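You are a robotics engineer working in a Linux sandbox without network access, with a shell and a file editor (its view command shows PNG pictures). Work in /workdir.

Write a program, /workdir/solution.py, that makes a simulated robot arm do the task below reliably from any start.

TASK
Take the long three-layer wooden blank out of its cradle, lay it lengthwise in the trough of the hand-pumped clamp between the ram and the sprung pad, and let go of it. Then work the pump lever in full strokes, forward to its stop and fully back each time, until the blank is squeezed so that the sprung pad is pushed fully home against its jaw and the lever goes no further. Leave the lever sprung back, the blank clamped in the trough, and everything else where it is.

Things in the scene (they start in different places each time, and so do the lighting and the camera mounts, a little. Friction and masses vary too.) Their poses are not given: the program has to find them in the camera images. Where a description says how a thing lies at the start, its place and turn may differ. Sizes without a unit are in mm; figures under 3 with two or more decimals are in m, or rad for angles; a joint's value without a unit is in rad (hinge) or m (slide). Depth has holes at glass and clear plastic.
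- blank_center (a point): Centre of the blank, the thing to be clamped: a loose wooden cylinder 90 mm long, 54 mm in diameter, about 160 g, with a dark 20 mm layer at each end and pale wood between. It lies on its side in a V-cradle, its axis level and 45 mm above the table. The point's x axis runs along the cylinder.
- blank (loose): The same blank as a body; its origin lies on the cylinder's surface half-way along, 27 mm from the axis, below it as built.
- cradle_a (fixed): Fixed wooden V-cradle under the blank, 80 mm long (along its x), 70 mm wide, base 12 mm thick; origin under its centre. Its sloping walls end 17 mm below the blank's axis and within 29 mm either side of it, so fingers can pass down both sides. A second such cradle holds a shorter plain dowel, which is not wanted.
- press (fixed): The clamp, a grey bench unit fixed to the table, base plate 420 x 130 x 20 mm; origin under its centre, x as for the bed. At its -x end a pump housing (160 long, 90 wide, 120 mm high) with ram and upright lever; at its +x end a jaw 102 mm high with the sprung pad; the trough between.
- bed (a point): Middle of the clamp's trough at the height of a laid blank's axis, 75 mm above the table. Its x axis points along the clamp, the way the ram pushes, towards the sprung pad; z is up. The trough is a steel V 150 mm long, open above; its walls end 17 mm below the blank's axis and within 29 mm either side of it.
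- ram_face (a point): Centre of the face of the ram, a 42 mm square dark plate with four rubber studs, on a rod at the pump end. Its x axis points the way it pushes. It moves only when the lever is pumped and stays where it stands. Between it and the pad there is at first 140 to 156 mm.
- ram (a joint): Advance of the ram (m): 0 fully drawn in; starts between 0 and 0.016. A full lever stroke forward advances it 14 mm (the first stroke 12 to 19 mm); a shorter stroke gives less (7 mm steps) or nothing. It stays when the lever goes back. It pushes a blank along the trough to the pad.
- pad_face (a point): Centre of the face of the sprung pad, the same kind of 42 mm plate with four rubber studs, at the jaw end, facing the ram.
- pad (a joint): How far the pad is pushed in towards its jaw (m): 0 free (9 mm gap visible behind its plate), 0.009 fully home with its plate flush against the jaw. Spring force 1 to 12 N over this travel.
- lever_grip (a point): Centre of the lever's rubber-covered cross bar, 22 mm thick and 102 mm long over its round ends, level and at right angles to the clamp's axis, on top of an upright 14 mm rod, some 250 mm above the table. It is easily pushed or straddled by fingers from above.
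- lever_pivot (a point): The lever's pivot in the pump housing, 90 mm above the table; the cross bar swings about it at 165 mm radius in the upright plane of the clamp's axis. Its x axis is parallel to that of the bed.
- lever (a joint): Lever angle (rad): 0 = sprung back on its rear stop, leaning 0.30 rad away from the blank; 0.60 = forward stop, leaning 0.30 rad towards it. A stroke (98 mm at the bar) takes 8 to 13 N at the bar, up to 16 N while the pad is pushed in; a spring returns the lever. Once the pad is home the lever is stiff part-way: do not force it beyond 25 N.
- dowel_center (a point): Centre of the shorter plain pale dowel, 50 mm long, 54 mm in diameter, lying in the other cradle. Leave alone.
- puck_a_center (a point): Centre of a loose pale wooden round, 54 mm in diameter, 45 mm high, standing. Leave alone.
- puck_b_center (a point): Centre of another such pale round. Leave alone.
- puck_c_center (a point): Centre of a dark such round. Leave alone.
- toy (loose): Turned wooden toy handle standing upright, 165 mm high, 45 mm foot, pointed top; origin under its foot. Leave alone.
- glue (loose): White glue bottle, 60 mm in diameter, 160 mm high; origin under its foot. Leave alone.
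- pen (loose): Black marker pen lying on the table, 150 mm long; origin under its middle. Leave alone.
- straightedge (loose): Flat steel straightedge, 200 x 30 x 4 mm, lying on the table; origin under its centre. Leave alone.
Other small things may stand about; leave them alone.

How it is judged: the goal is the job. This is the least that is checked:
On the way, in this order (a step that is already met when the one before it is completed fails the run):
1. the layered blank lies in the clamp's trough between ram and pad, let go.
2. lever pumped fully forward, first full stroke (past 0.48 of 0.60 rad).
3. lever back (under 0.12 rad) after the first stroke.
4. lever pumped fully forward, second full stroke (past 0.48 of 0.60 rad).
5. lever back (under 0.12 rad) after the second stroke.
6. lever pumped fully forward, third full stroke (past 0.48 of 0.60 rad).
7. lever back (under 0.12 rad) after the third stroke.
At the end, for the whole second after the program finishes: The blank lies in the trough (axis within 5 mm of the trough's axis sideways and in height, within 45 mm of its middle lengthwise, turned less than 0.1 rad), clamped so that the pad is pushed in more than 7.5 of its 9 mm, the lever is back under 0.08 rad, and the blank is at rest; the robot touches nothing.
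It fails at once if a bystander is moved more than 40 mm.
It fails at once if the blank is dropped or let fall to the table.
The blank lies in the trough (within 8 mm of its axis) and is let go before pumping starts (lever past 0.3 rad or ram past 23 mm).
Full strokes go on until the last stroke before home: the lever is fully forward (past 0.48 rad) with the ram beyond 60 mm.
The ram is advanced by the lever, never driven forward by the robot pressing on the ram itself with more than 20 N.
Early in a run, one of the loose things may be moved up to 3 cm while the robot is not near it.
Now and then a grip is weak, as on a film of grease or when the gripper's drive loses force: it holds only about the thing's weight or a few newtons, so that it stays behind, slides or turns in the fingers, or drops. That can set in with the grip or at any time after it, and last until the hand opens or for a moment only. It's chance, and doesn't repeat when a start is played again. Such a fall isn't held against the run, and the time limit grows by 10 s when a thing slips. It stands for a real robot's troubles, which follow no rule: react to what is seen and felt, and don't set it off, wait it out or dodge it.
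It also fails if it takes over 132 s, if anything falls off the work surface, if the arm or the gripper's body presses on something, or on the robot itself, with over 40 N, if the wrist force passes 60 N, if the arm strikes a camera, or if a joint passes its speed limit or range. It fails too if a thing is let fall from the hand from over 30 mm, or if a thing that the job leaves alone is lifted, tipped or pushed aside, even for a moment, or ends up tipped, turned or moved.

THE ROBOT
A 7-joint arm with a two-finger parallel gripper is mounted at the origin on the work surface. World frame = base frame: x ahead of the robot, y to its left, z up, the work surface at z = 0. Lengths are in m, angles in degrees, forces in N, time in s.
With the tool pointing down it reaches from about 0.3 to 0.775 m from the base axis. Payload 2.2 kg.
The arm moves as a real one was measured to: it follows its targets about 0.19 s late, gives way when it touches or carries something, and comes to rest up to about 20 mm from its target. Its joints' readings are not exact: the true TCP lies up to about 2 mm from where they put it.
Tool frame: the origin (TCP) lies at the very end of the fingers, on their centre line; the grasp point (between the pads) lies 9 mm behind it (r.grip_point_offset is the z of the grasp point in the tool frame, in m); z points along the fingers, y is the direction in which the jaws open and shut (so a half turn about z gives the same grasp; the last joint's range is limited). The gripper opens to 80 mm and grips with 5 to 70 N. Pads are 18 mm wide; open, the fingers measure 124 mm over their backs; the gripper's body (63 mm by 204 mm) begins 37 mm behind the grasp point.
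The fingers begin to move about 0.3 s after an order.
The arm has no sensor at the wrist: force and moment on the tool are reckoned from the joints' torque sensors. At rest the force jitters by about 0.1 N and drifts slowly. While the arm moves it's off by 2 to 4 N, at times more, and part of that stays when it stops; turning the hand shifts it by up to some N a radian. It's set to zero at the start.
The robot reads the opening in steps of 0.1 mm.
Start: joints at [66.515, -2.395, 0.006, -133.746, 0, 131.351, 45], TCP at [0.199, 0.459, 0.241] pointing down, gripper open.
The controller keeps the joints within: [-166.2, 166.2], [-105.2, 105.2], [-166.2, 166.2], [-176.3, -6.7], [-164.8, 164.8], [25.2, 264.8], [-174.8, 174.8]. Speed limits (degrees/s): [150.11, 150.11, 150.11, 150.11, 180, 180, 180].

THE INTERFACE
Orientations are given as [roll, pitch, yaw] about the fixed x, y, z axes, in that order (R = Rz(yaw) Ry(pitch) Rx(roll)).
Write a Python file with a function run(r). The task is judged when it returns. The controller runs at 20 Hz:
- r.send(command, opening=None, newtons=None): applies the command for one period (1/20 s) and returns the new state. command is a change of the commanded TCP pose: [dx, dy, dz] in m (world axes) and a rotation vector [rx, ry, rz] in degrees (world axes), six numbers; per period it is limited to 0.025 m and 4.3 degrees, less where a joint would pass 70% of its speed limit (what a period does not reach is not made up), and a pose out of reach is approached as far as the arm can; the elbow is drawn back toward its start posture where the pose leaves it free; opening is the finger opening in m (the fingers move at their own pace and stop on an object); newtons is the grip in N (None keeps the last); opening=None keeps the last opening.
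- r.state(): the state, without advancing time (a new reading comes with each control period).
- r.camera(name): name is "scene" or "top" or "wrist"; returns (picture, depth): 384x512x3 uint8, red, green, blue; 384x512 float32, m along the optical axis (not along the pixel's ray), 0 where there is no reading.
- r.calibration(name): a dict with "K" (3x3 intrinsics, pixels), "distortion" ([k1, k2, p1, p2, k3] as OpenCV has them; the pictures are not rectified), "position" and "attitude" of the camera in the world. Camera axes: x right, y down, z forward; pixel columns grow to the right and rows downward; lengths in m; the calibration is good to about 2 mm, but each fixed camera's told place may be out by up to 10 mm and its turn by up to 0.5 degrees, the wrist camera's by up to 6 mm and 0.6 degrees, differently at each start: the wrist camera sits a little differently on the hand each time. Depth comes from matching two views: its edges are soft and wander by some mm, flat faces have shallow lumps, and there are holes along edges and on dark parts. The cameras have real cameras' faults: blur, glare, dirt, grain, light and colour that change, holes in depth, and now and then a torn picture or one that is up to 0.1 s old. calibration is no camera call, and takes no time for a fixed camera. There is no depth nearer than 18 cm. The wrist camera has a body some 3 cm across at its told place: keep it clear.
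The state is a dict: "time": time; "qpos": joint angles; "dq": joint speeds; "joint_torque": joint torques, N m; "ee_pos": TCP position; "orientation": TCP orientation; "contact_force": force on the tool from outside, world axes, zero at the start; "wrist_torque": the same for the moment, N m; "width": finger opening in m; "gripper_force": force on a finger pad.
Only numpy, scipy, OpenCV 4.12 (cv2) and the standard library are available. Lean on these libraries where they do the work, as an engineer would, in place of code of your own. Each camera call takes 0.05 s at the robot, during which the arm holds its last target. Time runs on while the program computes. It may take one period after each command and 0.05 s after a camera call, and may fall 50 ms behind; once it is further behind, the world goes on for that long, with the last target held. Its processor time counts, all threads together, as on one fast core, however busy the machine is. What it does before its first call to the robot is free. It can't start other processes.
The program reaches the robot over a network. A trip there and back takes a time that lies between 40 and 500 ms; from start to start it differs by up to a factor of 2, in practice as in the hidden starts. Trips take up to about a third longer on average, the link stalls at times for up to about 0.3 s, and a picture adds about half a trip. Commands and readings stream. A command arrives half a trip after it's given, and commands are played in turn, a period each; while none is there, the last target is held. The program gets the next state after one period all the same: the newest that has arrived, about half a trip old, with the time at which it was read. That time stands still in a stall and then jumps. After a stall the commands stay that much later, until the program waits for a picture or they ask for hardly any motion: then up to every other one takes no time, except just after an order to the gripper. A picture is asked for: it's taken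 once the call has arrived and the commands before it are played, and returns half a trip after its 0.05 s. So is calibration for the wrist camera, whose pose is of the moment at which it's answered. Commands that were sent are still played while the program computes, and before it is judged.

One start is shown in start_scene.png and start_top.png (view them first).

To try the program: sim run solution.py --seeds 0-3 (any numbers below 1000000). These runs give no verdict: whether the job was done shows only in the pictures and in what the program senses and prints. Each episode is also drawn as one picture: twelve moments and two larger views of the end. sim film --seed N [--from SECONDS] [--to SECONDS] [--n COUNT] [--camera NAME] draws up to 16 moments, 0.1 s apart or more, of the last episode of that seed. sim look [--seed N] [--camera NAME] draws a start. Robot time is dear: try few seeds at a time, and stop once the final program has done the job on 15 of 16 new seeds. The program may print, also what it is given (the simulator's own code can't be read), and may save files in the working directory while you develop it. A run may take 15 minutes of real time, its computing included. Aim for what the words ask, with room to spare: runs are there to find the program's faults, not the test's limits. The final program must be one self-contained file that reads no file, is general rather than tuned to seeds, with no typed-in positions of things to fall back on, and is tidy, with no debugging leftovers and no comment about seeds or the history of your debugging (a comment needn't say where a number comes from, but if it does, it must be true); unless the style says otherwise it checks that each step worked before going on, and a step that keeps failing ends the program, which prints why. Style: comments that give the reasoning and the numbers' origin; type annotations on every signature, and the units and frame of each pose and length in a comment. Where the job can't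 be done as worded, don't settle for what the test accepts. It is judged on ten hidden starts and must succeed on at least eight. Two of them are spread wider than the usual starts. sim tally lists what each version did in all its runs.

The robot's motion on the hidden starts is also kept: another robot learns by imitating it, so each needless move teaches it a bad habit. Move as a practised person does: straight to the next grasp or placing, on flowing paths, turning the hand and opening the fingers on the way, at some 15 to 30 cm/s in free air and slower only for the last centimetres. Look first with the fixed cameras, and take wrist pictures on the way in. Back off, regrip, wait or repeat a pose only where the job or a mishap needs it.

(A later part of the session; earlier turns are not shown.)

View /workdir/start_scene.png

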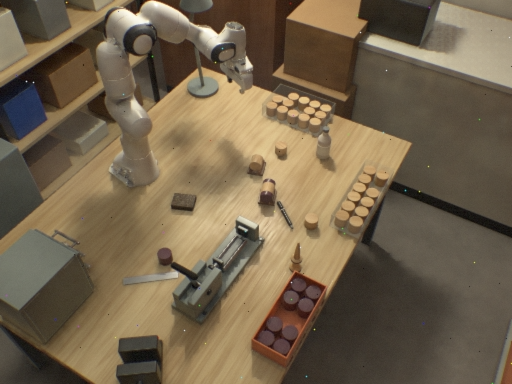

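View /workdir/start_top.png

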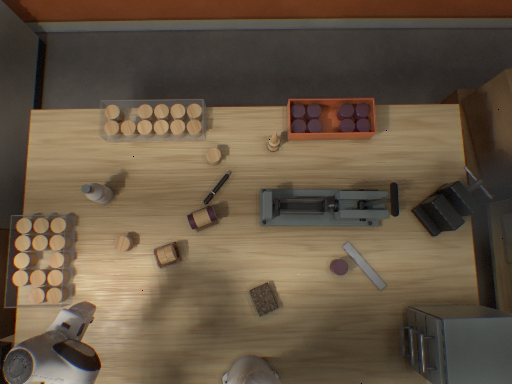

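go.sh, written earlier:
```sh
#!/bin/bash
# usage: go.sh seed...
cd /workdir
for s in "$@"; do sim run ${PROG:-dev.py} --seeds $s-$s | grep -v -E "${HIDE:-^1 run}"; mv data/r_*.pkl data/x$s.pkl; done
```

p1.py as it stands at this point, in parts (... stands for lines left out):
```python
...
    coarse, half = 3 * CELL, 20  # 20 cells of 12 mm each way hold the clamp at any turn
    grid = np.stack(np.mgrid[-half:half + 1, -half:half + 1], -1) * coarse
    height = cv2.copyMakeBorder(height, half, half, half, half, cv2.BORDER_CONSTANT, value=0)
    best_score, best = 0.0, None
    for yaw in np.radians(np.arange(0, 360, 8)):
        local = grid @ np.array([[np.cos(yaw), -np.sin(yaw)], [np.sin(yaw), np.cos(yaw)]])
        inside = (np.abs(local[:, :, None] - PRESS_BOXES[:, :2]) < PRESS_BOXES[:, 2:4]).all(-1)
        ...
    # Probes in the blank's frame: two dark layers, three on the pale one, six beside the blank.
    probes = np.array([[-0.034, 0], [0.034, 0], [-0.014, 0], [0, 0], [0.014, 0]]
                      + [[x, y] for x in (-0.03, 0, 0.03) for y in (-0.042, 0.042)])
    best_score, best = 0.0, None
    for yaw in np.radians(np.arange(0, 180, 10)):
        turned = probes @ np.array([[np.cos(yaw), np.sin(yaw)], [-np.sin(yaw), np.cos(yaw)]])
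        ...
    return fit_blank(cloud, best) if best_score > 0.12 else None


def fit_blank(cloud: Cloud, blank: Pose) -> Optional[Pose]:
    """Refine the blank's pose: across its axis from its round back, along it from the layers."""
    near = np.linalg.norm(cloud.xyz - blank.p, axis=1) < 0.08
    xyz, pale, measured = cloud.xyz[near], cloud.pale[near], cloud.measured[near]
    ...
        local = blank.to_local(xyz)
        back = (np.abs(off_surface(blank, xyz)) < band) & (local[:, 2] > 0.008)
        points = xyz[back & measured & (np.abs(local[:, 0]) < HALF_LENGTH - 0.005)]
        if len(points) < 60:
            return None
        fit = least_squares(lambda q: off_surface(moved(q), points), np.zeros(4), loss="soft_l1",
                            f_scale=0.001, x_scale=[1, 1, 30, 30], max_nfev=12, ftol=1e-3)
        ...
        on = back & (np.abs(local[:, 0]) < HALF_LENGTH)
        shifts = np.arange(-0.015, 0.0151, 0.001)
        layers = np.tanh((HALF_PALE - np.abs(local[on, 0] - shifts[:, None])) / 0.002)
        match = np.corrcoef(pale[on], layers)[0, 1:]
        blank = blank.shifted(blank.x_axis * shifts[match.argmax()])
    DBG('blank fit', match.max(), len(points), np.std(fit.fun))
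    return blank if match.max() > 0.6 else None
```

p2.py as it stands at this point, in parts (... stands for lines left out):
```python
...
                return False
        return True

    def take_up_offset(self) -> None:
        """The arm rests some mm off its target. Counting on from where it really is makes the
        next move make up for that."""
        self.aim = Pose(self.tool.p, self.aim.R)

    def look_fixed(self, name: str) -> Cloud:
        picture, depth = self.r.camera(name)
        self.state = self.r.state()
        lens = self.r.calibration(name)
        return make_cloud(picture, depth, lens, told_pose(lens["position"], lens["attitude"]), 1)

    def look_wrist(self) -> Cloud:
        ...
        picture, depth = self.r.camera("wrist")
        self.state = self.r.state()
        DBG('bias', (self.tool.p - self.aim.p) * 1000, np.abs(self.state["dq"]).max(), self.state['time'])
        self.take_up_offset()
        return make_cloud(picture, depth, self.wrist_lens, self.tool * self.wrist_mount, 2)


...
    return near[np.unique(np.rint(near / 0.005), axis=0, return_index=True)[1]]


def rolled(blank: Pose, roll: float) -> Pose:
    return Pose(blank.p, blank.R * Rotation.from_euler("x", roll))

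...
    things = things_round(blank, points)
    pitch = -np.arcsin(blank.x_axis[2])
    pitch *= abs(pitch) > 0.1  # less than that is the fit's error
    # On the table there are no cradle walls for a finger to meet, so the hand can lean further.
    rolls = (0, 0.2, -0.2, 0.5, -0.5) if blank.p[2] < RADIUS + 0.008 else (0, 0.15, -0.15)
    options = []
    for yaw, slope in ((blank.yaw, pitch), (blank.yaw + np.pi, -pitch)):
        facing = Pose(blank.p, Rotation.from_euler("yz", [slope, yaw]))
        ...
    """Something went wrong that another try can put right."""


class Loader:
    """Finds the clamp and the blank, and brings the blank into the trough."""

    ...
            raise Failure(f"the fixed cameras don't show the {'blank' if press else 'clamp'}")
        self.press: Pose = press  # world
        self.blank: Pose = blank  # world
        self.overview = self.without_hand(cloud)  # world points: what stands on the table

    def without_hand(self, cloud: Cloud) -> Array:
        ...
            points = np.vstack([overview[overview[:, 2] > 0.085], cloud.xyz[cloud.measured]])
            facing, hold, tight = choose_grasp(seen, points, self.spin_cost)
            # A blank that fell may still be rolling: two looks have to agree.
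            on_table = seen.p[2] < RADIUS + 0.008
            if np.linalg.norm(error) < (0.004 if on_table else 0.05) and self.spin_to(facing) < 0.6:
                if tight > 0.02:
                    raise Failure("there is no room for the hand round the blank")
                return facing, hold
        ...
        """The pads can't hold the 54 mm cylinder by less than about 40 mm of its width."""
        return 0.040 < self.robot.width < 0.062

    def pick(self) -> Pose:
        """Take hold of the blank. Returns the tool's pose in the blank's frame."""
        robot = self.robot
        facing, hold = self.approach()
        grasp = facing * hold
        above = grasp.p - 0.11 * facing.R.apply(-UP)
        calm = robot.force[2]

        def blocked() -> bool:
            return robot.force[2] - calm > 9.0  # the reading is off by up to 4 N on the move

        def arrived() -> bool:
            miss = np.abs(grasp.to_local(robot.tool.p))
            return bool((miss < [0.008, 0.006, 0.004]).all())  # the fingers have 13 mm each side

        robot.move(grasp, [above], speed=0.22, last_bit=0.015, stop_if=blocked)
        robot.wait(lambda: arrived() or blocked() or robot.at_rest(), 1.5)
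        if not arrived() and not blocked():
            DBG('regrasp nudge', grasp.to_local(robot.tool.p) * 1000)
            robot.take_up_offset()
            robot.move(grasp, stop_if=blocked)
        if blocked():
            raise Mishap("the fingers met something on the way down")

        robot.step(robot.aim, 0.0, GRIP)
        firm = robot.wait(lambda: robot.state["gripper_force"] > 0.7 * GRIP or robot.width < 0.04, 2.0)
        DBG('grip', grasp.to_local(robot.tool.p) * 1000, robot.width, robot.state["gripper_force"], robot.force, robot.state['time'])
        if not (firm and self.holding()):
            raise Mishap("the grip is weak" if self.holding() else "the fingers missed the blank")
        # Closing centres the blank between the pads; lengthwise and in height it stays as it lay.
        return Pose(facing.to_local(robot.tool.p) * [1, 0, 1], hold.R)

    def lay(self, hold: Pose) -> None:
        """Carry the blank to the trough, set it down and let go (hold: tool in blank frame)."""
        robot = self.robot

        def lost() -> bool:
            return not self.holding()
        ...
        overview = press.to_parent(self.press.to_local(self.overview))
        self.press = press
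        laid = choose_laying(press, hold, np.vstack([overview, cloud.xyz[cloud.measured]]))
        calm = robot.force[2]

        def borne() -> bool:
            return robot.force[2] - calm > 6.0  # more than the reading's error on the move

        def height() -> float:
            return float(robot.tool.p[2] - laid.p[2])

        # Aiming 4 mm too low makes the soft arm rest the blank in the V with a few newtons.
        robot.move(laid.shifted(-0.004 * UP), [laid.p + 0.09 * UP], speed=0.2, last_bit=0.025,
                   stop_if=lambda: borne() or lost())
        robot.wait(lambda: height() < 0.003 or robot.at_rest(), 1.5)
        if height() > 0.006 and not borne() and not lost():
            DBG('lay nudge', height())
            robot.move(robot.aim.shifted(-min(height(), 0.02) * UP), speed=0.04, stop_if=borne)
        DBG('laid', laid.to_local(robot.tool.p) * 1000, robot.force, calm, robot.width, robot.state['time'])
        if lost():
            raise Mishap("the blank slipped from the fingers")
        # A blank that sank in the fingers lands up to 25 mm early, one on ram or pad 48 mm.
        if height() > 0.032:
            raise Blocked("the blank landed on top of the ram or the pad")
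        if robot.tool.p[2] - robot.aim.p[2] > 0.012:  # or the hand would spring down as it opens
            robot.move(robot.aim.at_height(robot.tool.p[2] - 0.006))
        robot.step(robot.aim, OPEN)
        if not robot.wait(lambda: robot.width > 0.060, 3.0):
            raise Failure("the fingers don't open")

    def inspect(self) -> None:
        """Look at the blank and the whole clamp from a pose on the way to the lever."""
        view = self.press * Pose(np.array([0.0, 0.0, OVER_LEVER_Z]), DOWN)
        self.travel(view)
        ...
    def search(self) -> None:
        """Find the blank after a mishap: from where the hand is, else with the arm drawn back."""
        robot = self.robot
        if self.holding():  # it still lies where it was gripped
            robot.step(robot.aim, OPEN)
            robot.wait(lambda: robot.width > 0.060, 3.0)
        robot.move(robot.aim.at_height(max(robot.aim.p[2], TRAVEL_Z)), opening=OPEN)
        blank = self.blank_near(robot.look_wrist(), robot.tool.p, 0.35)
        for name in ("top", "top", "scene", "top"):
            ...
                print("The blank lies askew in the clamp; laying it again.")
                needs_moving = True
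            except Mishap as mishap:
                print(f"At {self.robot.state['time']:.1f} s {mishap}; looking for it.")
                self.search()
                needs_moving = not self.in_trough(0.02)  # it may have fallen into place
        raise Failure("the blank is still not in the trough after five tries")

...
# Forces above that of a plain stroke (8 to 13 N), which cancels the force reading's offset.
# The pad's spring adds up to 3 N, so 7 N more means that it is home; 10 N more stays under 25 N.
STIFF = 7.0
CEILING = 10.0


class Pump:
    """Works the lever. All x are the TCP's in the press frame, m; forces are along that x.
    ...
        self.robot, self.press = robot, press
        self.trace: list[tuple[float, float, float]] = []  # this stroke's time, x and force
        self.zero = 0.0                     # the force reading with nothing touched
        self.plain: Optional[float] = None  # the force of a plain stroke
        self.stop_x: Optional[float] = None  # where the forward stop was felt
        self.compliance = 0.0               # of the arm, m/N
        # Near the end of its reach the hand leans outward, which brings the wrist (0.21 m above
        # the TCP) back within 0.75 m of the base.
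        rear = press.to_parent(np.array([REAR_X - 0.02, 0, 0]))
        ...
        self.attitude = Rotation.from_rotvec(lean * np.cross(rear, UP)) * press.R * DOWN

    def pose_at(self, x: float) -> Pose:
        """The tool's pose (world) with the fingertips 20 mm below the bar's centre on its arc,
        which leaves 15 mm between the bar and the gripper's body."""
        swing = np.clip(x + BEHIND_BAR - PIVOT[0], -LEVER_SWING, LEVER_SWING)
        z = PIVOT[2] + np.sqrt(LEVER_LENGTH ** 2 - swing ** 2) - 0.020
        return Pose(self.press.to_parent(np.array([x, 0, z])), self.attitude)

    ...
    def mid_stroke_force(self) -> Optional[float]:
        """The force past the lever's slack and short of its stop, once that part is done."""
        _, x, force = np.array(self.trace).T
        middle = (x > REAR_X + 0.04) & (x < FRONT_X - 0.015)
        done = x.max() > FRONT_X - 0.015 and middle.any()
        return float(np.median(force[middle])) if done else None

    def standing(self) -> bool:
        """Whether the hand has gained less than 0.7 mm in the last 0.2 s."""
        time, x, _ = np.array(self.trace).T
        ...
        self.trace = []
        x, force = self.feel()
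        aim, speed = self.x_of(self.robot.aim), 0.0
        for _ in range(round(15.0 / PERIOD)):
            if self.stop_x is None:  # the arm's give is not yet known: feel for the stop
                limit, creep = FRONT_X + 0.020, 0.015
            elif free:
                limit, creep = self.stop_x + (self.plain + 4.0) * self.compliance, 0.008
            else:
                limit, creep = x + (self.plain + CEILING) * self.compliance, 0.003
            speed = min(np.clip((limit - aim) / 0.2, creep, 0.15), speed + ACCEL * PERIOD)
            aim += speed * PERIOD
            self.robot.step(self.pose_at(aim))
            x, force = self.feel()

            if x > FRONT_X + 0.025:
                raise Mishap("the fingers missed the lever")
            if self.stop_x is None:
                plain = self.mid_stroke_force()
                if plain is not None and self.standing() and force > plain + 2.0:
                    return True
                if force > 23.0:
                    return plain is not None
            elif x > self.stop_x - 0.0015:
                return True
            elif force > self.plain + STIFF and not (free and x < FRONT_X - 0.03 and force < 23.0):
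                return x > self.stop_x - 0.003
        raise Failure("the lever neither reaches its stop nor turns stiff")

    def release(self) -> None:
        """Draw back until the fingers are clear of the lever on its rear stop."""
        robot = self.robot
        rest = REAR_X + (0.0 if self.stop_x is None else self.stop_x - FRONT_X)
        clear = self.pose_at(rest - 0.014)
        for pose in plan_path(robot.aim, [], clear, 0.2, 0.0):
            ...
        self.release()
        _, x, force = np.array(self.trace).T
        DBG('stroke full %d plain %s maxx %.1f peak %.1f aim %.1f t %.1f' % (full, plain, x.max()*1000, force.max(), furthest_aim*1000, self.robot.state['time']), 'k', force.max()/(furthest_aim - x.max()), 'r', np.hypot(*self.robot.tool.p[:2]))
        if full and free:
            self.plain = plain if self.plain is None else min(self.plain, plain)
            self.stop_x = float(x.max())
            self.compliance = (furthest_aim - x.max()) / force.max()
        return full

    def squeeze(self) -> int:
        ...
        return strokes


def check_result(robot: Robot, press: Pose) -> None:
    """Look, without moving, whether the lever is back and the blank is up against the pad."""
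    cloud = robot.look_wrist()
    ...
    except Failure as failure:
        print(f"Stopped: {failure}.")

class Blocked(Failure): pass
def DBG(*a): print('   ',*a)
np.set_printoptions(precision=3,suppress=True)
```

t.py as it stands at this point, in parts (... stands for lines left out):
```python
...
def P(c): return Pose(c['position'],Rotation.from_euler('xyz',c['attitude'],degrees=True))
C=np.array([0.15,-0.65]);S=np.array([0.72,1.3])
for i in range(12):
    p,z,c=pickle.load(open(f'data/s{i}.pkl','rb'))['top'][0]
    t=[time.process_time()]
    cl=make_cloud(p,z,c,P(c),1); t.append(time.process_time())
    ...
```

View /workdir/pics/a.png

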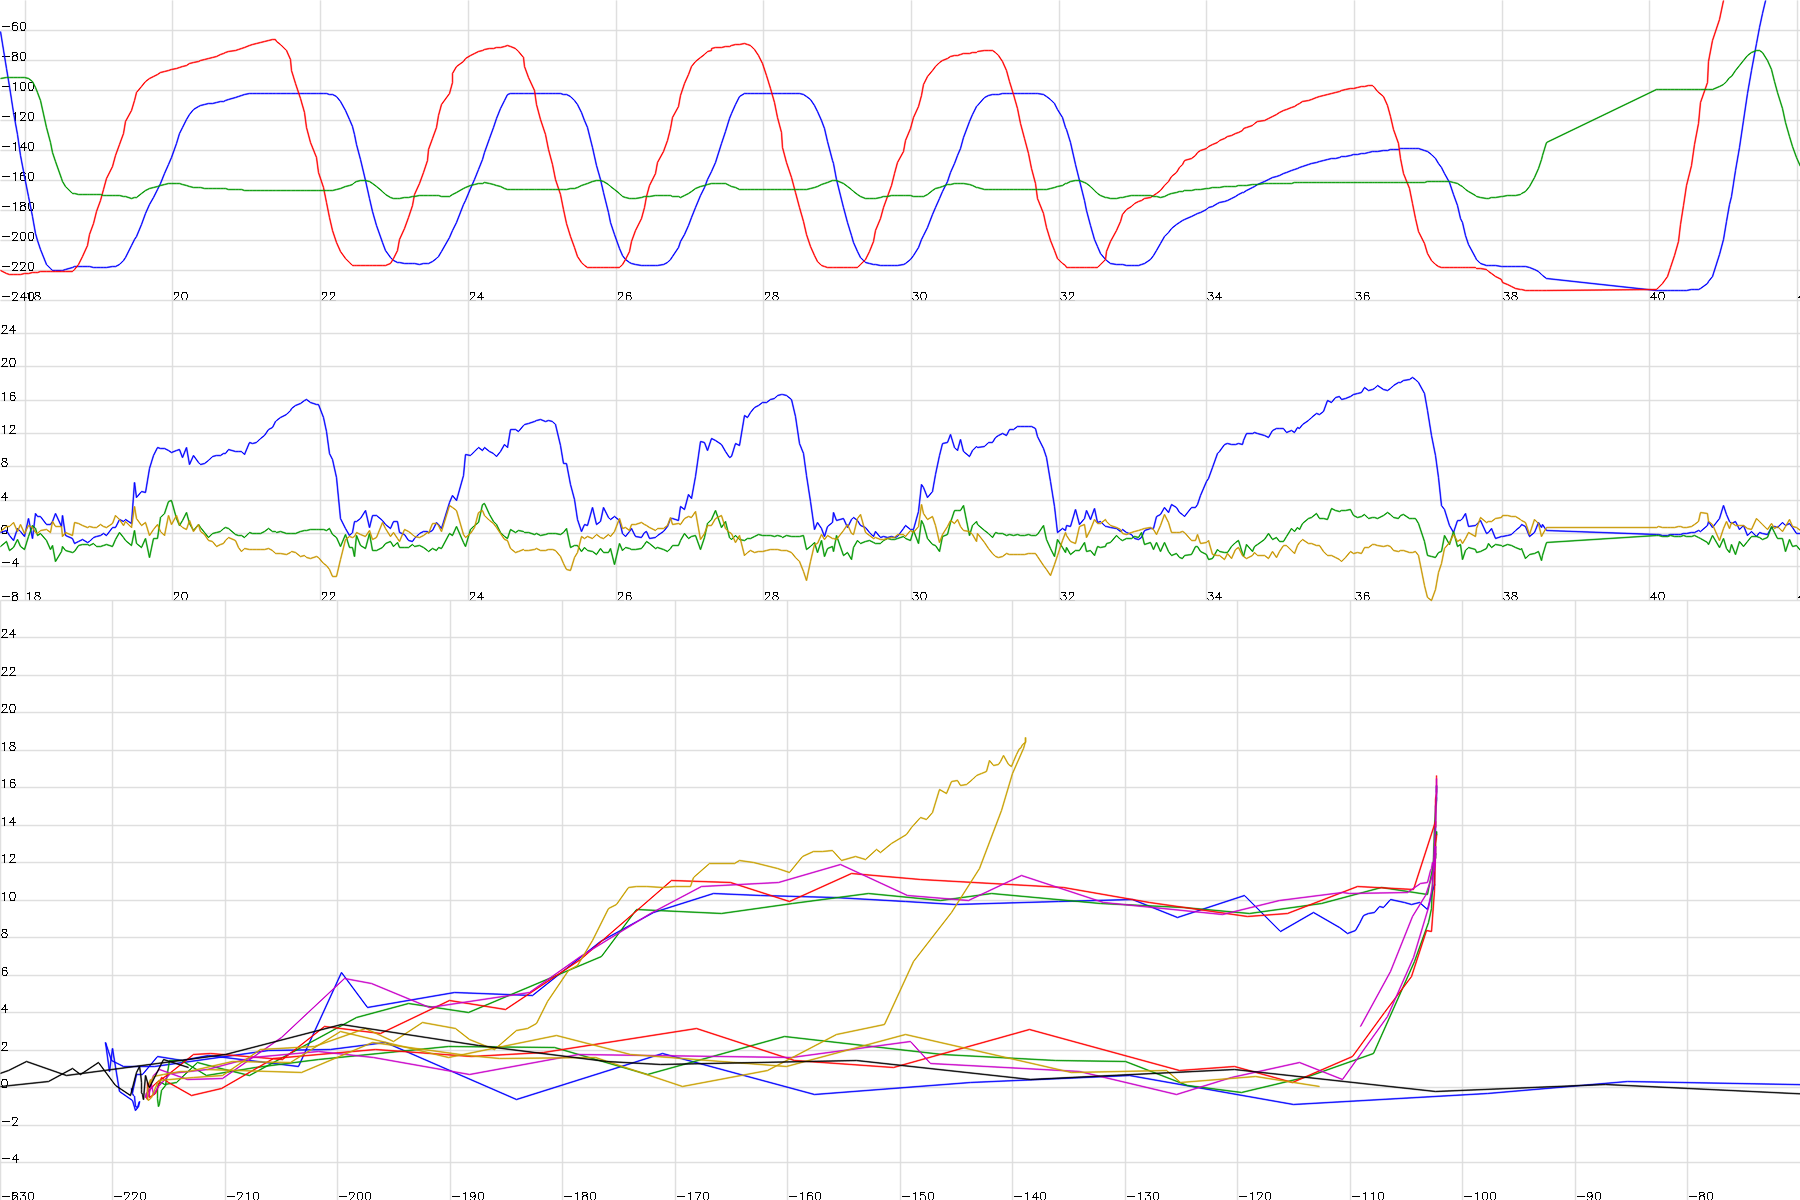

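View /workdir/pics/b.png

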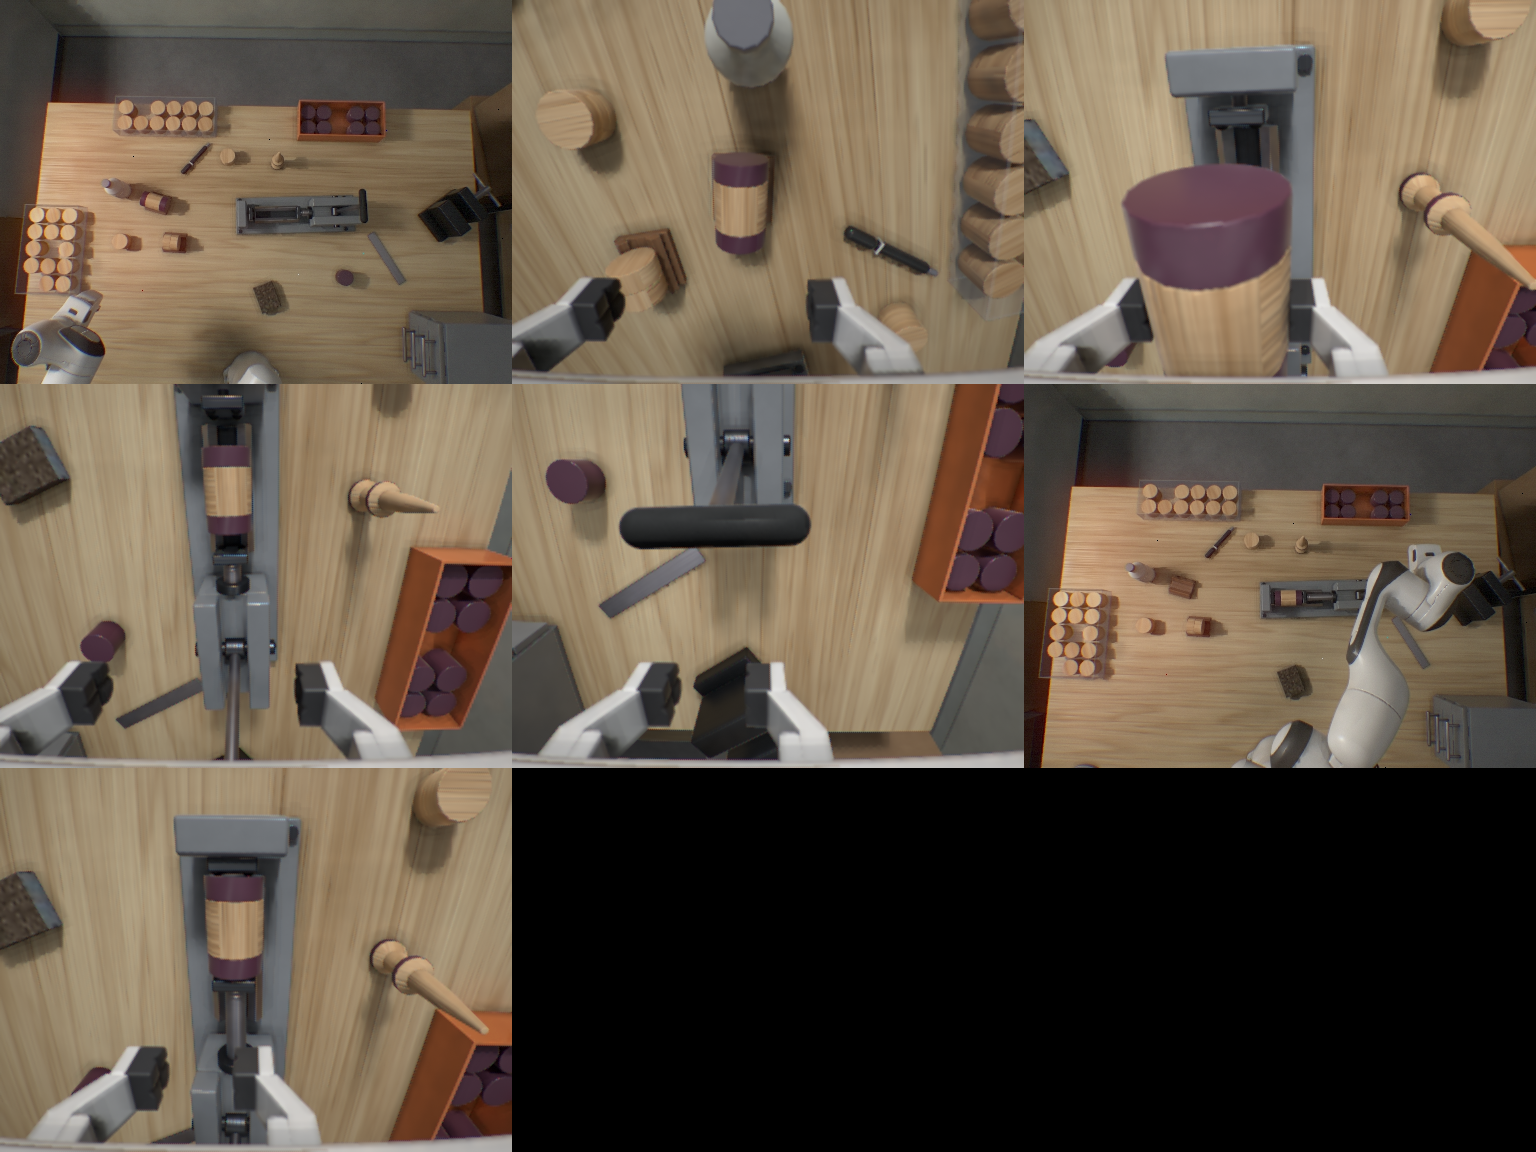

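```bash
cd /workdir; python3 - <<'E'
def rep(s,a,b):
    assert s.count(a)==1,(s.count(a),a)
    return s.replace(a,b)
def between(s,a,b,new):
    i=s.index(a); j=s.index(b,i); return s[:i]+new+s[j:]
s=open('p1.py').read()
s=between(s,'''    best_score, best = 0.0, None
    for yaw in np.radians(np.arange(0, 180, 10)):''','def fit_blank','''    yaws = np.radians(np.arange(0, 180, 12))
    scores = np.zeros((len(cells), len(yaws)))
    for k, yaw in enumerate(yaws):
        turned = probes @ np.array([[np.cos(yaw), np.sin(yaw)], [-np.sin(yaw), np.cos(yaw)]])
        at = np.clip(cells[:, None] + np.rint(turned / CELL).astype(int), 0,
                     np.array(height.shape) - 1)
        h, c = height[at[..., 0], at[..., 1]], pale[at[:, :5, 0], at[:, :5, 1]]
        contrast = np.tanh(np.maximum(c[:, 2:].min(1) - c[:, :2].max(1), 0))
        ridge = np.clip((h[:, :5].min(1) - np.median(h[:, 5:], axis=1)) / 0.04, 0, 1)
        evenness = np.exp(-(np.ptp(h[:, :5], axis=1) / 0.025) ** 2)
        scores[:, k] = contrast * ridge * evenness

    # Glare or dirt can weaken the blank's score, so the best few places all get a close look.
    best_match, best = 0.68, None
    for _ in range(4):
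        i, k = np.unravel_index(scores.argmax(), scores.shape)
        if scores[i, k] < 0.08 or best_match > 0.8:
            break
        centre = [*(corner + (cells[i] + 0.5) * CELL), height[tuple(cells[i])] - RADIUS]
        blank, match = fit_blank(cloud, Pose.level(centre, yaws[k]))
        DBG('blank cand', scores[i, k], match, blank.p)
        if match > best_match:
            best_match, best = match, blank
        scores[np.linalg.norm(cells - cells[i], axis=1) < 0.04 / CELL] = 0
    return best


''')
s=rep(s,'''def fit_blank(cloud: Cloud, blank: Pose) -> Optional[Pose]:
    """Refine the blank's pose: across its axis from its round back, along it from the layers."""''','''def fit_blank(cloud: Cloud, blank: Pose) -> tuple[Pose, float]:
    """Refine the blank's pose (world): across its axis from its round back, along it from the
    layers. Also returns how well the colours correlate with the layers, 1 at best."""''')
s=rep(s,'''        if len(points) < 60:
            return None''','''        if len(points) < 50:
            return blank, 0.0''')
s=rep(s,'''    DBG('blank fit', match.max(), len(points), np.std(fit.fun))
    return blank if match.max() > 0.6 else None''','''    return blank, float(match.max())
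''')
s=rep(s,"match = np.corrcoef(pale[on], layers)[0, 1:]","""with np.errstate(invalid="ignore", divide="ignore"):
            match = np.nan_to_num(np.corrcoef(pale[on], layers)[0, 1:])""")
open('p1.py','w').write(s)

s=open('p2.py').read()
s=between(s,'    def take_up_offset','    def look_fixed','''    def lower(self, goal: Pose, via: Array, last_bit: float, stop_if: Callable[[], bool]) -> None:
        """Come down to a tool pose (world) by way of a point, steering across the jaws.

        Joint friction leaves the arm up to 1 cm off its target, differently for each way it
        moves, so the offset is measured during the descent itself: it is the place that is read
        now less the place that was commanded half a second (link and arm) before."""
        across = goal.R.apply([0, 1, 0])
        commanded = [self.aim.p @ across] * 10
        offset = 0.0
        for pose in plan_path(self.aim, [via], goal, 0.2, last_bit):
            offset += 0.2 * (np.clip(self.tool.p @ across - commanded[-10], -0.02, 0.02) - offset)
            self.step(pose.shifted(-offset * across))
            commanded.append(self.aim.p @ across)
            if stop_if():
                return

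''')
s=rep(s,"        self.take_up_offset()\n        return make","        return make")
s=rep(s,'''    # On the table there are no cradle walls for a finger to meet, so the hand can lean further.
    rolls = (0, 0.2, -0.2, 0.5, -0.5) if blank.p[2] < RADIUS + 0.008 else (0, 0.15, -0.15)
''','''    # On the table there are no cradle walls for a finger to meet, so the hand can lean further.
    rolls = (0, 0.15, -0.15, 0.3, -0.3) if on_table(blank) else (0, 0.15, -0.15)
''')
s=rep(s,'''def rolled(''','''def on_table(blank: Pose) -> bool:
    return bool(blank.p[2] < RADIUS + 0.008)


def rolled(''')
s=rep(s,'''            on_table = seen.p[2] < RADIUS + 0.008
            if np.linalg.norm(error) < (0.004 if on_table else 0.05) and self.spin_to(facing) < 0.6:
''','''            steady = np.linalg.norm(error) < (0.004 if on_table(seen) else 0.06)
            if steady and self.spin_to(facing) < 0.6:
''')
s=between(s,"        above = grasp.p - 0.11","        # Closing centres",'''        calm = robot.force[2]

        def blocked() -> bool:
            return robot.force[2] - calm > 9.0  # the reading is off by up to 4 N on the move

        def arrived() -> bool:
            miss = np.abs(grasp.to_local(robot.tool.p))
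            return bool((miss < [0.010, 0.006, 0.005]).all())  # the fingers have 13 mm each side

        robot.lower(grasp, grasp.p + 0.11 * facing.R.apply(UP), 0.015, blocked)
        robot.wait(lambda: arrived() or blocked() or robot.at_rest(), 1.5)
        if not arrived() and not blocked():
            DBG('regrasp nudge', grasp.to_local(robot.tool.p) * 1000)
            robot.move(robot.aim.shifted(grasp.p - robot.tool.p), stop_if=blocked)
        if blocked():
            raise Mishap("the fingers met something on the way down")

        for _ in range(3):
            robot.step(robot.aim, 0.0, GRIP)
            firm = robot.wait(lambda: robot.state["gripper_force"] > 0.7 * GRIP, 2.0)
            DBG('grip', grasp.to_local(robot.tool.p) * 1000, robot.width, robot.state["gripper_force"], robot.force, robot.state['time'])
            if not self.holding():
                raise Mishap("the fingers missed the blank")
            if firm:
                break
            print("The grip is weak; taking hold again.")
            self.let_go()
        else:
            raise Failure("the grip stays weak")
''')
s=rep(s,'''    def pick(self)''','''    def let_go(self) -> None:
        self.robot.step(self.robot.aim, OPEN)
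        if not self.robot.wait(lambda: self.robot.width > 0.062, 3.0):
            raise Failure("the fingers don't open")

    def pick(self)''')
s=between(s,"    def lay(self","    def inspect",'''    def check_hold(self) -> None:
        if not self.holding():
            raise Slip("the blank slipped from the fingers")

    def carry(self, hold: Pose) -> Pose:
        """Bring the blank above the trough and look at the clamp from there (hold: the tool in
        the blank's frame). Returns the tool's pose (world) with the blank laid."""
        robot = self.robot
        # From 2 cm towards the jaw the camera sees jaw, pad and trough past the held blank.
        above = (self.press * Pose.level(BED + [0.02, 0, 0], 0) * hold).at_height(TRAVEL_Z)
        self.travel(above, stop_if=lambda: not self.holding())
        for _ in range(3):
            self.check_hold()
            cloud = robot.look_wrist()
            self.check_hold()
            press = fit_press(cloud, self.press, 0.0015)
            if press:
                overview = press.to_parent(self.press.to_local(self.overview))
                self.press = press
                return choose_laying(press, hold, np.vstack([overview, cloud.xyz[cloud.measured]]))
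        raise Failure("the wrist camera doesn't show the clamp")

    def set_down(self, laid: Pose) -> bool:
        """Lower the blank until the trough bears it (laid: the tool's pose for that, world).
        False if it comes to stand on top of the ram or the pad."""
        robot = self.robot
        calm = robot.force[2]

        def ended() -> bool:  # 6 N is more than the reading's error on the move
            return robot.force[2] - calm > 6.0 or not self.holding()

        def height() -> float:
            return float(robot.tool.p[2] - laid.p[2])

        # Aiming 6 mm too low makes the soft arm rest the blank in the V with a few newtons.
        robot.lower(laid.shifted(-0.006 * UP), laid.p + 0.09 * UP, 0.03, ended)
        robot.wait(lambda: height() < 0.004 or robot.at_rest(), 1.5)
        if height() > 0.007 and not ended():
            DBG('lay nudge', height())
            robot.move(robot.aim.shifted(-min(height(), 0.04) * UP), speed=0.04, stop_if=ended)
        DBG('laid', laid.to_local(robot.tool.p) * 1000, robot.force, calm, robot.width, robot.state['time'])
        self.check_hold()
        # A blank that sank in the fingers lands up to 25 mm early, one on ram or pad 48 mm.
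        return height() < 0.032

    def lay(self, hold: Pose) -> None:
        """Carry the blank to the trough, set it down and let go (hold: tool in blank frame)."""
        robot = self.robot
        laid = self.carry(hold)
        for shift in (0.0, -0.018, 0.018):  # it may have slid lengthwise in the fingers
            if self.set_down(laid.shifted(shift * self.press.x_axis)):
                break
            robot.move(laid.shifted(0.09 * UP))
        else:
            raise Failure("the blank doesn't go in between ram and pad")
        if robot.tool.p[2] - robot.aim.p[2] > 0.015:  # or the hand would spring down as it opens
            robot.move(robot.aim.at_height(robot.tool.p[2] - 0.008))
        self.let_go()

''')
s=rep(s,'''class Loader:''','''class Slip(Mishap):
    """The blank has left the fingers."""


class Loader:''')
s=rep(s,'''        if self.holding():  # it still lies where it was gripped
            robot.step(robot.aim, OPEN)
            robot.wait(lambda: robot.width > 0.060, 3.0)
''','')
s=rep(s,'''                print(f"At {self.robot.state['time']:.1f} s {mishap}; looking for it.")
                self.search()
''','''                print(f"At {self.robot.state['time']:.1f} s {mishap}; trying again.")
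                moved = np.linalg.norm((self.robot.tool.p - self.blank.p)[:2])
                if not (isinstance(mishap, Slip) and moved < 0.03):  # else it stayed behind
                    self.search()
''')
s=rep(s,"        self.overview = self","        self.told_press: Pose = press  # world, with the fixed camera's error\n        self.overview = self")
s=rep(s,"CEILING = 10.0\n","CEILING = 10.0\nARM_GIVE = 1 / 400  # m/N, measured against the lever's forward stop\n")
s=rep(s,'''        self.plain: Optional[float] = None  # the force of a plain stroke
        self.stop_x: Optional[float] = None  # where the forward stop was felt
        self.compliance = 0.0               # of the arm, m/N
''','''        self.felt = False                   # whether a stroke has put the next two right
        self.plain = 10.5                   # the force of a plain stroke
        self.stop_x = FRONT_X               # where the forward stop is
''')
s=s.replace("fingertips 20 mm below","fingertips 18 mm below").replace("leaves 15 mm between","leaves 17 mm between").replace("swing ** 2) - 0.020","swing ** 2) - 0.018")
s=between(s,"        middle = (x > REAR_X","    def standing",'''        middle = (x > REAR_X + 0.035) & (x < FRONT_X - 0.020)
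        done = x.max() > FRONT_X - 0.020 and middle.any()
        return float(np.median(force[middle])) if done else None

''')
s=between(s,"        for _ in range(round(15.0","    def release",'''        for _ in range(round(15.0 / PERIOD)):
            if free:  # 4 N to spare press the lever on its stop
                limit = self.stop_x + (self.plain + 4.0) * ARM_GIVE
            else:
                limit = x + (self.plain + CEILING) * ARM_GIVE
            # Beyond the limit the target only creeps on, adding 2 N before the force is read.
            speed = min(np.clip((limit - aim) / 0.15, 0.008, 0.16), speed + ACCEL * PERIOD)
            aim += speed * PERIOD
            self.robot.step(self.pose_at(aim))
            x, force = self.feel()

            if x > self.stop_x + 0.025:
                raise Mishap("the fingers missed the lever")
            if self.felt:
                at_stop = x > self.stop_x - 0.002
            else:
                plain = self.mid_stroke_force()
                at_stop = plain is not None and self.standing() and force > plain + 2.0
            if at_stop or force > self.plain + (CEILING if free else STIFF):
                return at_stop
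        raise Failure("the lever neither reaches its stop nor turns stiff")

''')
s=rep(s,"REAR_X + (0.0 if self.stop_x is None else self.stop_x - FRONT_X)","self.stop_x - 2 * LEVER_SWING")
s=between(s,"        if full and free:","        return full",'''        if full and not self.felt:
            self.felt, self.plain, self.stop_x = True, plain, float(x.max())
''')
s=between(s,"def check_result","class Blocked",'''def check_result(robot: Robot, press: Pose, told_press: Pose) -> None:
    """Look, without moving, whether the lever is back and the blank is up at the jaw. The two
    poses are the clamp's (world) as the wrist camera and as the top camera place it."""
    cloud = robot.look_wrist()
    x, y, z = (press.to_local(cloud.xyz[cloud.measured]) - PIVOT).T
    rod = (np.abs(y) < 0.008) & (z > 0.045) & (z < 0.12) & (np.abs(x) < 0.06)
    if rod.sum() > 10:
        # The camera sees the rod's front, 7 mm ahead of its axis.
        angle = 0.30 + np.median(np.arctan2(x[rod] - 0.007, z[rod]))
        print(f"The lever is seen at {angle:.2f} rad.", rod.sum())
    blank = find_blank(robot.look_fixed("top"), press.to_parent(BED)[:2] - 0.15, np.full(2, 0.3))
    if blank:
        print("top sees", told_press.to_local(blank.p) * 1000)


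def run(r: Any) -> None:
    try:
        robot = Robot(r)
        loader = Loader(robot)
        press = loader.load()
        strokes = Pump(robot, press).squeeze()
        print(f"The lever turned stiff after {strokes} full strokes: the pad is home.")
        check_result(robot, press, loader.told_press)
        r.after = (robot, press)  # DBG
    except Failure as failure:
        print(f"Stopped: {failure}.")

''')
s=s.replace("class Blocked(Failure): pass\n","")
open('p2.py','w').write(s)
E
cat p1.py p2.py > cur.py
cat > t.py <<'E'
import pickle,time,cur
from cur import *
for i in range(12):
  d=pickle.load(open(f'data/s{i}.pkl','rb'))
  for n in ['top','scene']:
    p,z,c=d[n][0]; cur.DBG=lambda *a:None
    t=time.process_time()
    cl=make_cloud(p,z,c,told_pose(c['position'],c['attitude']),1)
    pr=find_press(cl,TABLE_CORNER,TABLE_SIZE); cur.DBG=lambda *a:print('      ',*a)
    b=find_blank(cl,TABLE_CORNER,TABLE_SIZE)
    print(i,n,pr and (pr.p,round(np.degrees(pr.yaw),1)),b and (b.p,round(np.degrees(b.yaw))),'%.2f'%(time.process_time()-t))
    if n=='top':
      k=np.linalg.norm(cl.xyz-b.p,axis=1)>0.07; cur.DBG=lambda *a:None; f=find_blank(Cloud(cl.xyz[k],cl.pale[k],cl.measured[k]),TABLE_CORNER,TABLE_SIZE)
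      if f: print('FALSE',f.p)
E
python3 t.py | sed 's/np.float64//g;s/array//g'; HIDE='press score|press fit|drawn|1 run' ./go.sh 7 6 8
```

```text
       blank cand 0.6077706217765808 0.5518218987269858 [0.298 0.643 0.03 ]
       blank cand 0.3671199381351471 0.8893146962402019 [0.589 0.208 0.042]
0 top (([ 0.643, -0.181,  0.   ]), (72.6)) (([0.589, 0.208, 0.042]), 91) 0.99
       blank cand 0.5557774305343628 0.814924088159786 [0.576 0.204 0.046]
0 scene (([ 0.634, -0.181,  0.   ]), (73.8)) (([0.576, 0.204, 0.046]), 102) 0.87
       blank cand 0.8478131294250488 0.8854478480998111 [0.54  0.338 0.041]
1 top (([0.452, 0.036, 0.   ]), (105.8)) (([0.54 , 0.338, 0.041]), 90) 0.91
       blank cand 0.8001912832260132 0.8553936680863024 [0.543 0.337 0.038]
1 scene (([0.452, 0.03 , 0.   ]), (105.8)) (([0.543, 0.337, 0.038]), 95) 0.90
       blank cand 0.9011301398277283 0.9397347115145499 [0.592 0.213 0.044]
2 top (([ 0.467, -0.087,  0.   ]), (75.7)) (([0.592, 0.213, 0.044]), 55) 0.95
       blank cand 0.6845976114273071 0.7933710128950412 [0.59  0.215 0.038]
       blank cand 0.20362071692943573 0.2557901502527321 [0.285 0.657 0.04 ]
       blank cand 0.1972050815820694 0.510687121737118 [0.517 0.651 0.037]
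       blank cand 0.17342010140419006 0.0 [0.388 0.67  0.02 ]
2 scene (([ 0.455, -0.08 ,  0.   ]), (76.8)) (([0.59 , 0.215, 0.038]), 66) 0.94
       blank cand 0.8410397171974182 0.9409759699258039 [0.577 0.35  0.046]
3 top (([ 0.544, -0.142,  0.   ]), (93.2)) (([0.577, 0.35 , 0.046]), 80) 0.88
       blank cand 0.6325938105583191 0.8335302421845737 [0.573 0.353 0.042]
3 scene (([ 0.538, -0.14 ,  0.   ]), (93.9)) (([0.573, 0.353, 0.042]), 76) 0.92
       blank cand 0.8392005562782288 0.952867942132883 [0.571 0.253 0.045]
4 top (([ 0.521, -0.193,  0.   ]), (74.7)) (([0.571, 0.253, 0.045]), 69) 0.85
       blank cand 0.6291806697845459 0.7927271718489078 [0.569 0.248 0.044]
       blank cand 0.22610047459602356 0.0 [0.383 0.644 0.031]
       blank cand 0.205343097448349 0.20787187147661285 [0.454 0.663 0.035]
       blank cand 0.1989263892173767 0.3624924760103417 [0.504 0.656 0.022]
4 scene (([ 0.512, -0.197,  0.   ]), (75.9)) (([0.569, 0.248, 0.044]), 71) 0.92
       blank cand 0.8276243209838867 0.9650560641843399 [0.454 0.388 0.045]
5 top (([0.534, 0.026, 0.   ]), (81.6)) (([0.454, 0.388, 0.045]), 64) 0.89
FALSE [ 0.829 -0.298  0.026]
       blank cand 0.7787408828735352 0.8193686528341586 [0.451 0.386 0.031]
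5 scene None (([0.451, 0.386, 0.031]), 73) 0.54
       blank cand 0.8596785068511963 0.8154285666693202 [0.526 0.451 0.045]
6 top (([ 0.495, -0.022,  0.   ]), (85.8)) (([0.526, 0.451, 0.045]), 70) 0.88
       blank cand 0.4997633993625641 0.0 [0.514 0.462 0.026]
       blank cand 0.2842170000076294 0.3837652832449211 [0.447 0.649 0.033]
       blank cand 0.2680470645427704 0.36150739969977463 [ 0.512 -0.107  0.08 ]
       blank cand 0.19852569699287415 0.6862685585236981 [0.507 0.659 0.03 ]
6 scene (([ 0.494, -0.032,  0.   ]), (86.7)) (([0.507, 0.659, 0.03 ]), -177) 0.93
       blank cand 0.8701117038726807 0.959329402580865 [0.586 0.23  0.043]
7 top (([ 0.632, -0.089,  0.   ]), (80.4)) (([0.586, 0.23 , 0.043]), 102) 0.87
FALSE [ 0.611 -0.169  0.07 ]
       blank cand 0.5659416317939758 0.7535422019154349 [0.599 0.243 0.044]
       blank cand 0.2505074143409729 0.39370375854151674 [0.281 0.651 0.034]
       blank cand 0.23469196259975433 0.537691997955484 [0.527 0.663 0.03 ]
       blank cand 0.2172836810350418 0.32914875704753765 [0.406 0.652 0.029]
7 scene (([ 0.633, -0.083,  0.   ]), (80.7)) (([0.599, 0.243, 0.044]), 94) 0.91
       blank cand 0.9204373359680176 0.9398561082896196 [0.475 0.349 0.043]
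8 top (([ 0.577, -0.154,  0.   ]), (99.5)) (([0.475, 0.349, 0.043]), 78) 0.91
       blank cand 0.7060037851333618 0.7501040523222702 [0.493 0.356 0.033]
       blank cand 0.2891544997692108 0.5157026727122848 [0.541 0.646 0.039]
       blank cand 0.19916032254695892 0.0 [0.47  0.634 0.019]
       blank cand 0.17220327258110046 0.23480996722748415 [ 0.571 -0.106  0.03 ]
8 scene (([ 0.584, -0.149,  0.   ]), (100.6)) (([0.493, 0.356, 0.033]), 78) 0.94
       blank cand 0.8001747131347656 0.8343234171898742 [0.382 0.418 0.043]
9 top (([ 0.487, -0.227,  0.   ]), (99.4)) (([0.382, 0.418, 0.043]), 126) 0.91
       blank cand 0.5919165015220642 0.640918663576685 [0.359 0.415 0.047]
       blank cand 0.48882511258125305 0.16187727460145387 [ 0.456 -0.186  0.03 ]
       blank cand 0.25843343138694763 0.2893750050551923 [ 0.533 -0.395  0.094]
       blank cand 0.24125798046588898 0.5014961913097694 [0.388 0.65  0.032]
9 scene (([ 0.467, -0.227,  0.   ]), (99.9)) None 0.92
       blank cand 0.8847218155860901 0.9421206988435021 [0.634 0.285 0.044]
10 top (([ 0.682, -0.146,  0.   ]), (77.2)) (([0.634, 0.285, 0.044]), 98) 0.90
       blank cand 0.6604683995246887 0.8437528528243227 [0.641 0.297 0.045]
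10 scene (([ 0.681, -0.132,  0.   ]), (78.2)) (([0.641, 0.297, 0.045]), 102) 0.82
       blank cand 0.7220298647880554 0.927125410446217 [0.381 0.298 0.047]
11 top (([ 0.448, -0.207,  0.   ]), (73.7)) (([0.381, 0.298, 0.047]), 66) 0.97
       blank cand 0.7587411403656006 0.7851051617711414 [0.383 0.284 0.044]
       blank cand 0.3585297465324402 0.0 [0.506 0.638 0.031]
       blank cand 0.2753932774066925 0.17928300609452683 [0.391 0.647 0.025]
       blank cand 0.17414145171642303 0.0 [0.45  0.631 0.03 ]
11 scene (([ 0.443, -0.211,  0.   ]), (75.0)) (([0.383, 0.284, 0.044]), 70) 0.96
seed 7: ran (43.46 s, 0.57 s of it while the program computed)
  peaks (forces smoothed over 0.04 s; joint_speed as a share of its limit): {'wrist_N': 18.94, 'joint_speed': 0.29}
  printed:
        blank cand 0.8702126145362854 0.9804037427621355 [0.588 0.232 0.044]
        grasp (0, 0, 0, 0, 0.0, np.float64(95.03230860198065))
        bias [-3.36  -0.145 -3.645] 1.6378778523217132 3.8667
        blank cand 0.8885542154312134 0.908123063685126 [0.596 0.237 0.045]
        blank [0.596 0.237 0.045] 101.27063492950505 [7.771 5.503 0.   ]
        grasp (0, 0, 0, 0, 0.0, np.float64(101.27063492950505))
        grip [ 0.553  0.201 -0.119] 0.053392 39.99164700508118 [-1.618  1.302  1.706] 6.5833
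        bias [-4.186  0.445 -8.189] 0.4439944421231615 9.3
        lay 0 0.0
        laid [-0.133 -0.161 -3.179] [-0.045  0.168 -1.662] -2.052195704130911 0.053392 11.1167
        bias [ 2.722  3.301 -5.916] 0.1430866459291655 14.3083
        blank cand 0.8807400465011597 0.9347756890627306 [ 0.648 -0.017  0.075]
        in trough [70.905 -0.735 74.681] [ 1.    -0.004 -0.001]
        engaged [-2.32   4.162  4.46 ] [-0.345  0.7   -0.719] 16.2833
        stroke full 1 plain 10.224966058446691 maxx -101.5 peak 29.2 aim -62.7 t 19.4 k 751.8707278109459 r 0.6652329931976926
        stroke full 1 plain 10.559894181895597 maxx -101.8 peak 16.6 aim -64.9 t 22.4 k 450.4705503082567 r 0.6657962444678225
        stroke full 1 plain 10.297376708996653 maxx -101.7 peak 19.0 aim -64.9 t 25.3 k 518.246154103635 r 0.6655992482602707
        stroke full 1 plain 10.901103996321009 maxx -101.6 peak 18.5 aim -64.9 t 28.3 k 504.3962000559439 r 0.6666115248677161
        stroke full 1 plain 9.632677259923248 maxx -101.6 peak 19.2 aim -57.9 t 33.0 k 439.8358003865173 r 0.666397618464354
        stroke full 0 plain None maxx -137.8 peak 19.1 aim -92.6 t 37.2 k 421.64514862136593 r 0.6671755815399272
    The lever turned stiff after 5 full strokes: the pad is home.
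        bias [ 1.839  0.112 -5.552] 0.07859090389114176 38.825
    The lever is seen at -0.01 rad. 115
        blank cand 0.8696563243865967 0.9828372017480181 [0.647 0.02  0.072]
    top sees [109.837   2.381  71.806]
    END 39.3333
    TRUTH blank [111.156   0.957  74.608]
seed 6: ran (45.96 s, 0.59 s of it while the program computed)
  peaks (forces smoothed over 0.04 s; joint_speed as a share of its limit): {'wrist_N': 21.1, 'joint_speed': 0.33}
  printed:
        blank cand 0.8938547968864441 0.8025836587534952 [0.526 0.451 0.045]
        grasp (0, 0, 0, 0, 0.0, np.float64(75.56967568453133))
        bias [-2.337 -1.014 -3.637] 0.7081798135390082 3.525
        blank cand 0.8681516051292419 0.837112375141577 [0.535 0.446 0.045]
        blank [0.535 0.446 0.045] 79.20083509897925 [ 9.981 -4.844 -0.   ]
        grasp (0, 0, 0, 0, 0.0, np.float64(79.20083509897925))
        grip [-2.737 -1.994  0.522] 0.053392 39.90660842740908 [-0.068  1.052  0.576] 6.2167
        bias [ 1.967  3.393 -8.85 ] 0.6991662987845026 9.3667
        lay 0 0.0
        laid [-0.855 -4.361 -1.049] [-2.531 -0.349 -0.931] -2.5964570108174687 0.053392 11.3
        bias [ 1.949  4.878 -6.035] 0.09257805520550871 14.4
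        blank cand 0.8375486731529236 0.8798533045659027 [0.504 0.043 0.075]
        in trough [69.947  0.118 74.707] [ 1.    -0.005  0.001]
        engaged [0.671 1.819 2.354] [-1.595  1.556 -1.003] 16.5917
        stroke full 1 plain 11.125619032598191 maxx -101.3 peak 19.4 aim -61.5 t 20.1 k 487.44681460619586 r 0.5325252314490192
        stroke full 1 plain 11.155900408906135 maxx -101.2 peak 19.7 aim -61.8 t 23.3 k 500.5380148386346 r 0.5326653170361557
        stroke full 1 plain 11.297681879494945 maxx -101.3 peak 19.0 aim -61.9 t 26.6 k 482.3029585903025 r 0.5329945486034822
        stroke full 1 plain 11.794547503041953 maxx -101.3 peak 19.2 aim -61.5 t 29.9 k 481.81508660906513 r 0.5328987171068955
        stroke full 1 plain 10.687574011507383 maxx -101.1 peak 23.5 aim -55.7 t 35.1 k 516.8763209133949 r 0.5322965073912252
        stroke full 0 plain None maxx -134.9 peak 21.1 aim -90.6 t 39.5 k 477.19713410189627 r 0.5334902541288454
    The lever turned stiff after 5 full strokes: the pad is home.
        bias [ 1.869  0.497 -5.733] 0.2669914861316097 41.225
    The lever is seen at 0.01 rad. 112
        blank cand 0.8736878037452698 0.9229009071623212 [0.503 0.087 0.075]
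    top sees [110.06   -0.307  75.356]
    END 41.6917
    TRUTH blank [111.014   0.917  74.614]
seed 8: ran (46.77 s, 0.64 s of it while the program computed)
  peaks (forces smoothed over 0.04 s; joint_speed as a share of its limit): {'wrist_N': 19.95, 'joint_speed': 0.29}
  printed:
        blank cand 0.907638669013977 0.9269448595938192 [0.473 0.35  0.044]
        grasp (0, 0, 0, 0, 0.0, np.float64(78.44107979430345))
        bias [-2.519 -1.384 -3.382] 1.030062410066444 3.5333
        blank cand 0.9274775981903076 0.8910910412974632 [0.467 0.356 0.045]
        blank [0.467 0.356 0.045] 81.75050646934699 [-5.514  5.692  0.   ]
        grasp (0, 0, 0, 0, 0.0, np.float64(81.75050646934699))
        grip [-4.118  2.537 -2.308] 0.053392 39.84322523698211 [3.604 1.991 0.731] 6.375
        bias [-6.231  1.695 -5.812] 2.1421139359236654 9.7417
        lay 0 0.0
        laid [ 3.374 -1.348 -3.274] [ 3.511 -0.526 -1.066] -2.0656771955985467 0.053392 11.8083
        bias [ 1.223  4.06  -6.055] 0.034821622357225857 15.0917
        blank cand 0.8880378007888794 0.9343249984150085 [ 0.558 -0.076  0.075]
        in trough [75.076 -0.059 74.636] [1.    0.001 0.002]
        engaged [2.443 7.474 2.371] [ 3.872 -0.79  -0.665] 17.0167
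        stroke full 1 plain 9.43148267018043 maxx -100.5 peak 15.9 aim -61.5 t 20.5 k 407.9214915327449 r 0.6955615149648713
        stroke full 1 plain 9.130793982979103 maxx -100.6 peak 15.0 aim -65.1 t 23.7 k 423.59414350570023 r 0.6964432063232898
        stroke full 1 plain 9.221740202244865 maxx -100.3 peak 21.4 aim -65.1 t 26.9 k 608.5586649142213 r 0.6964378979333685
        stroke full 1 plain 9.712318272123813 maxx -100.2 peak 25.7 aim -65.1 t 30.1 k 732.2319404413233 r 0.6968318771989195
        stroke full 1 plain 9.06705712454595 maxx -100.4 peak 19.5 aim -56.1 t 35.5 k 441.04702143148415 r 0.6962471738448143
        stroke full 0 plain None maxx -135.1 peak 18.5 aim -91.2 t 40.4 k 421.2744280077038 r 0.6971575682275246
    The lever turned stiff after 5 full strokes: the pad is home.
        bias [ 0.765  0.657 -5.626] 0.18703394148177993 42.0917
    The lever is seen at -0.01 rad. 123
        blank cand 0.9025412201881409 0.9688887255194683 [ 0.555 -0.047  0.074]
    top sees [110.284   3.332  73.643]
    END 42.6
    TRUTH blank [111.042   0.471  74.698]
```

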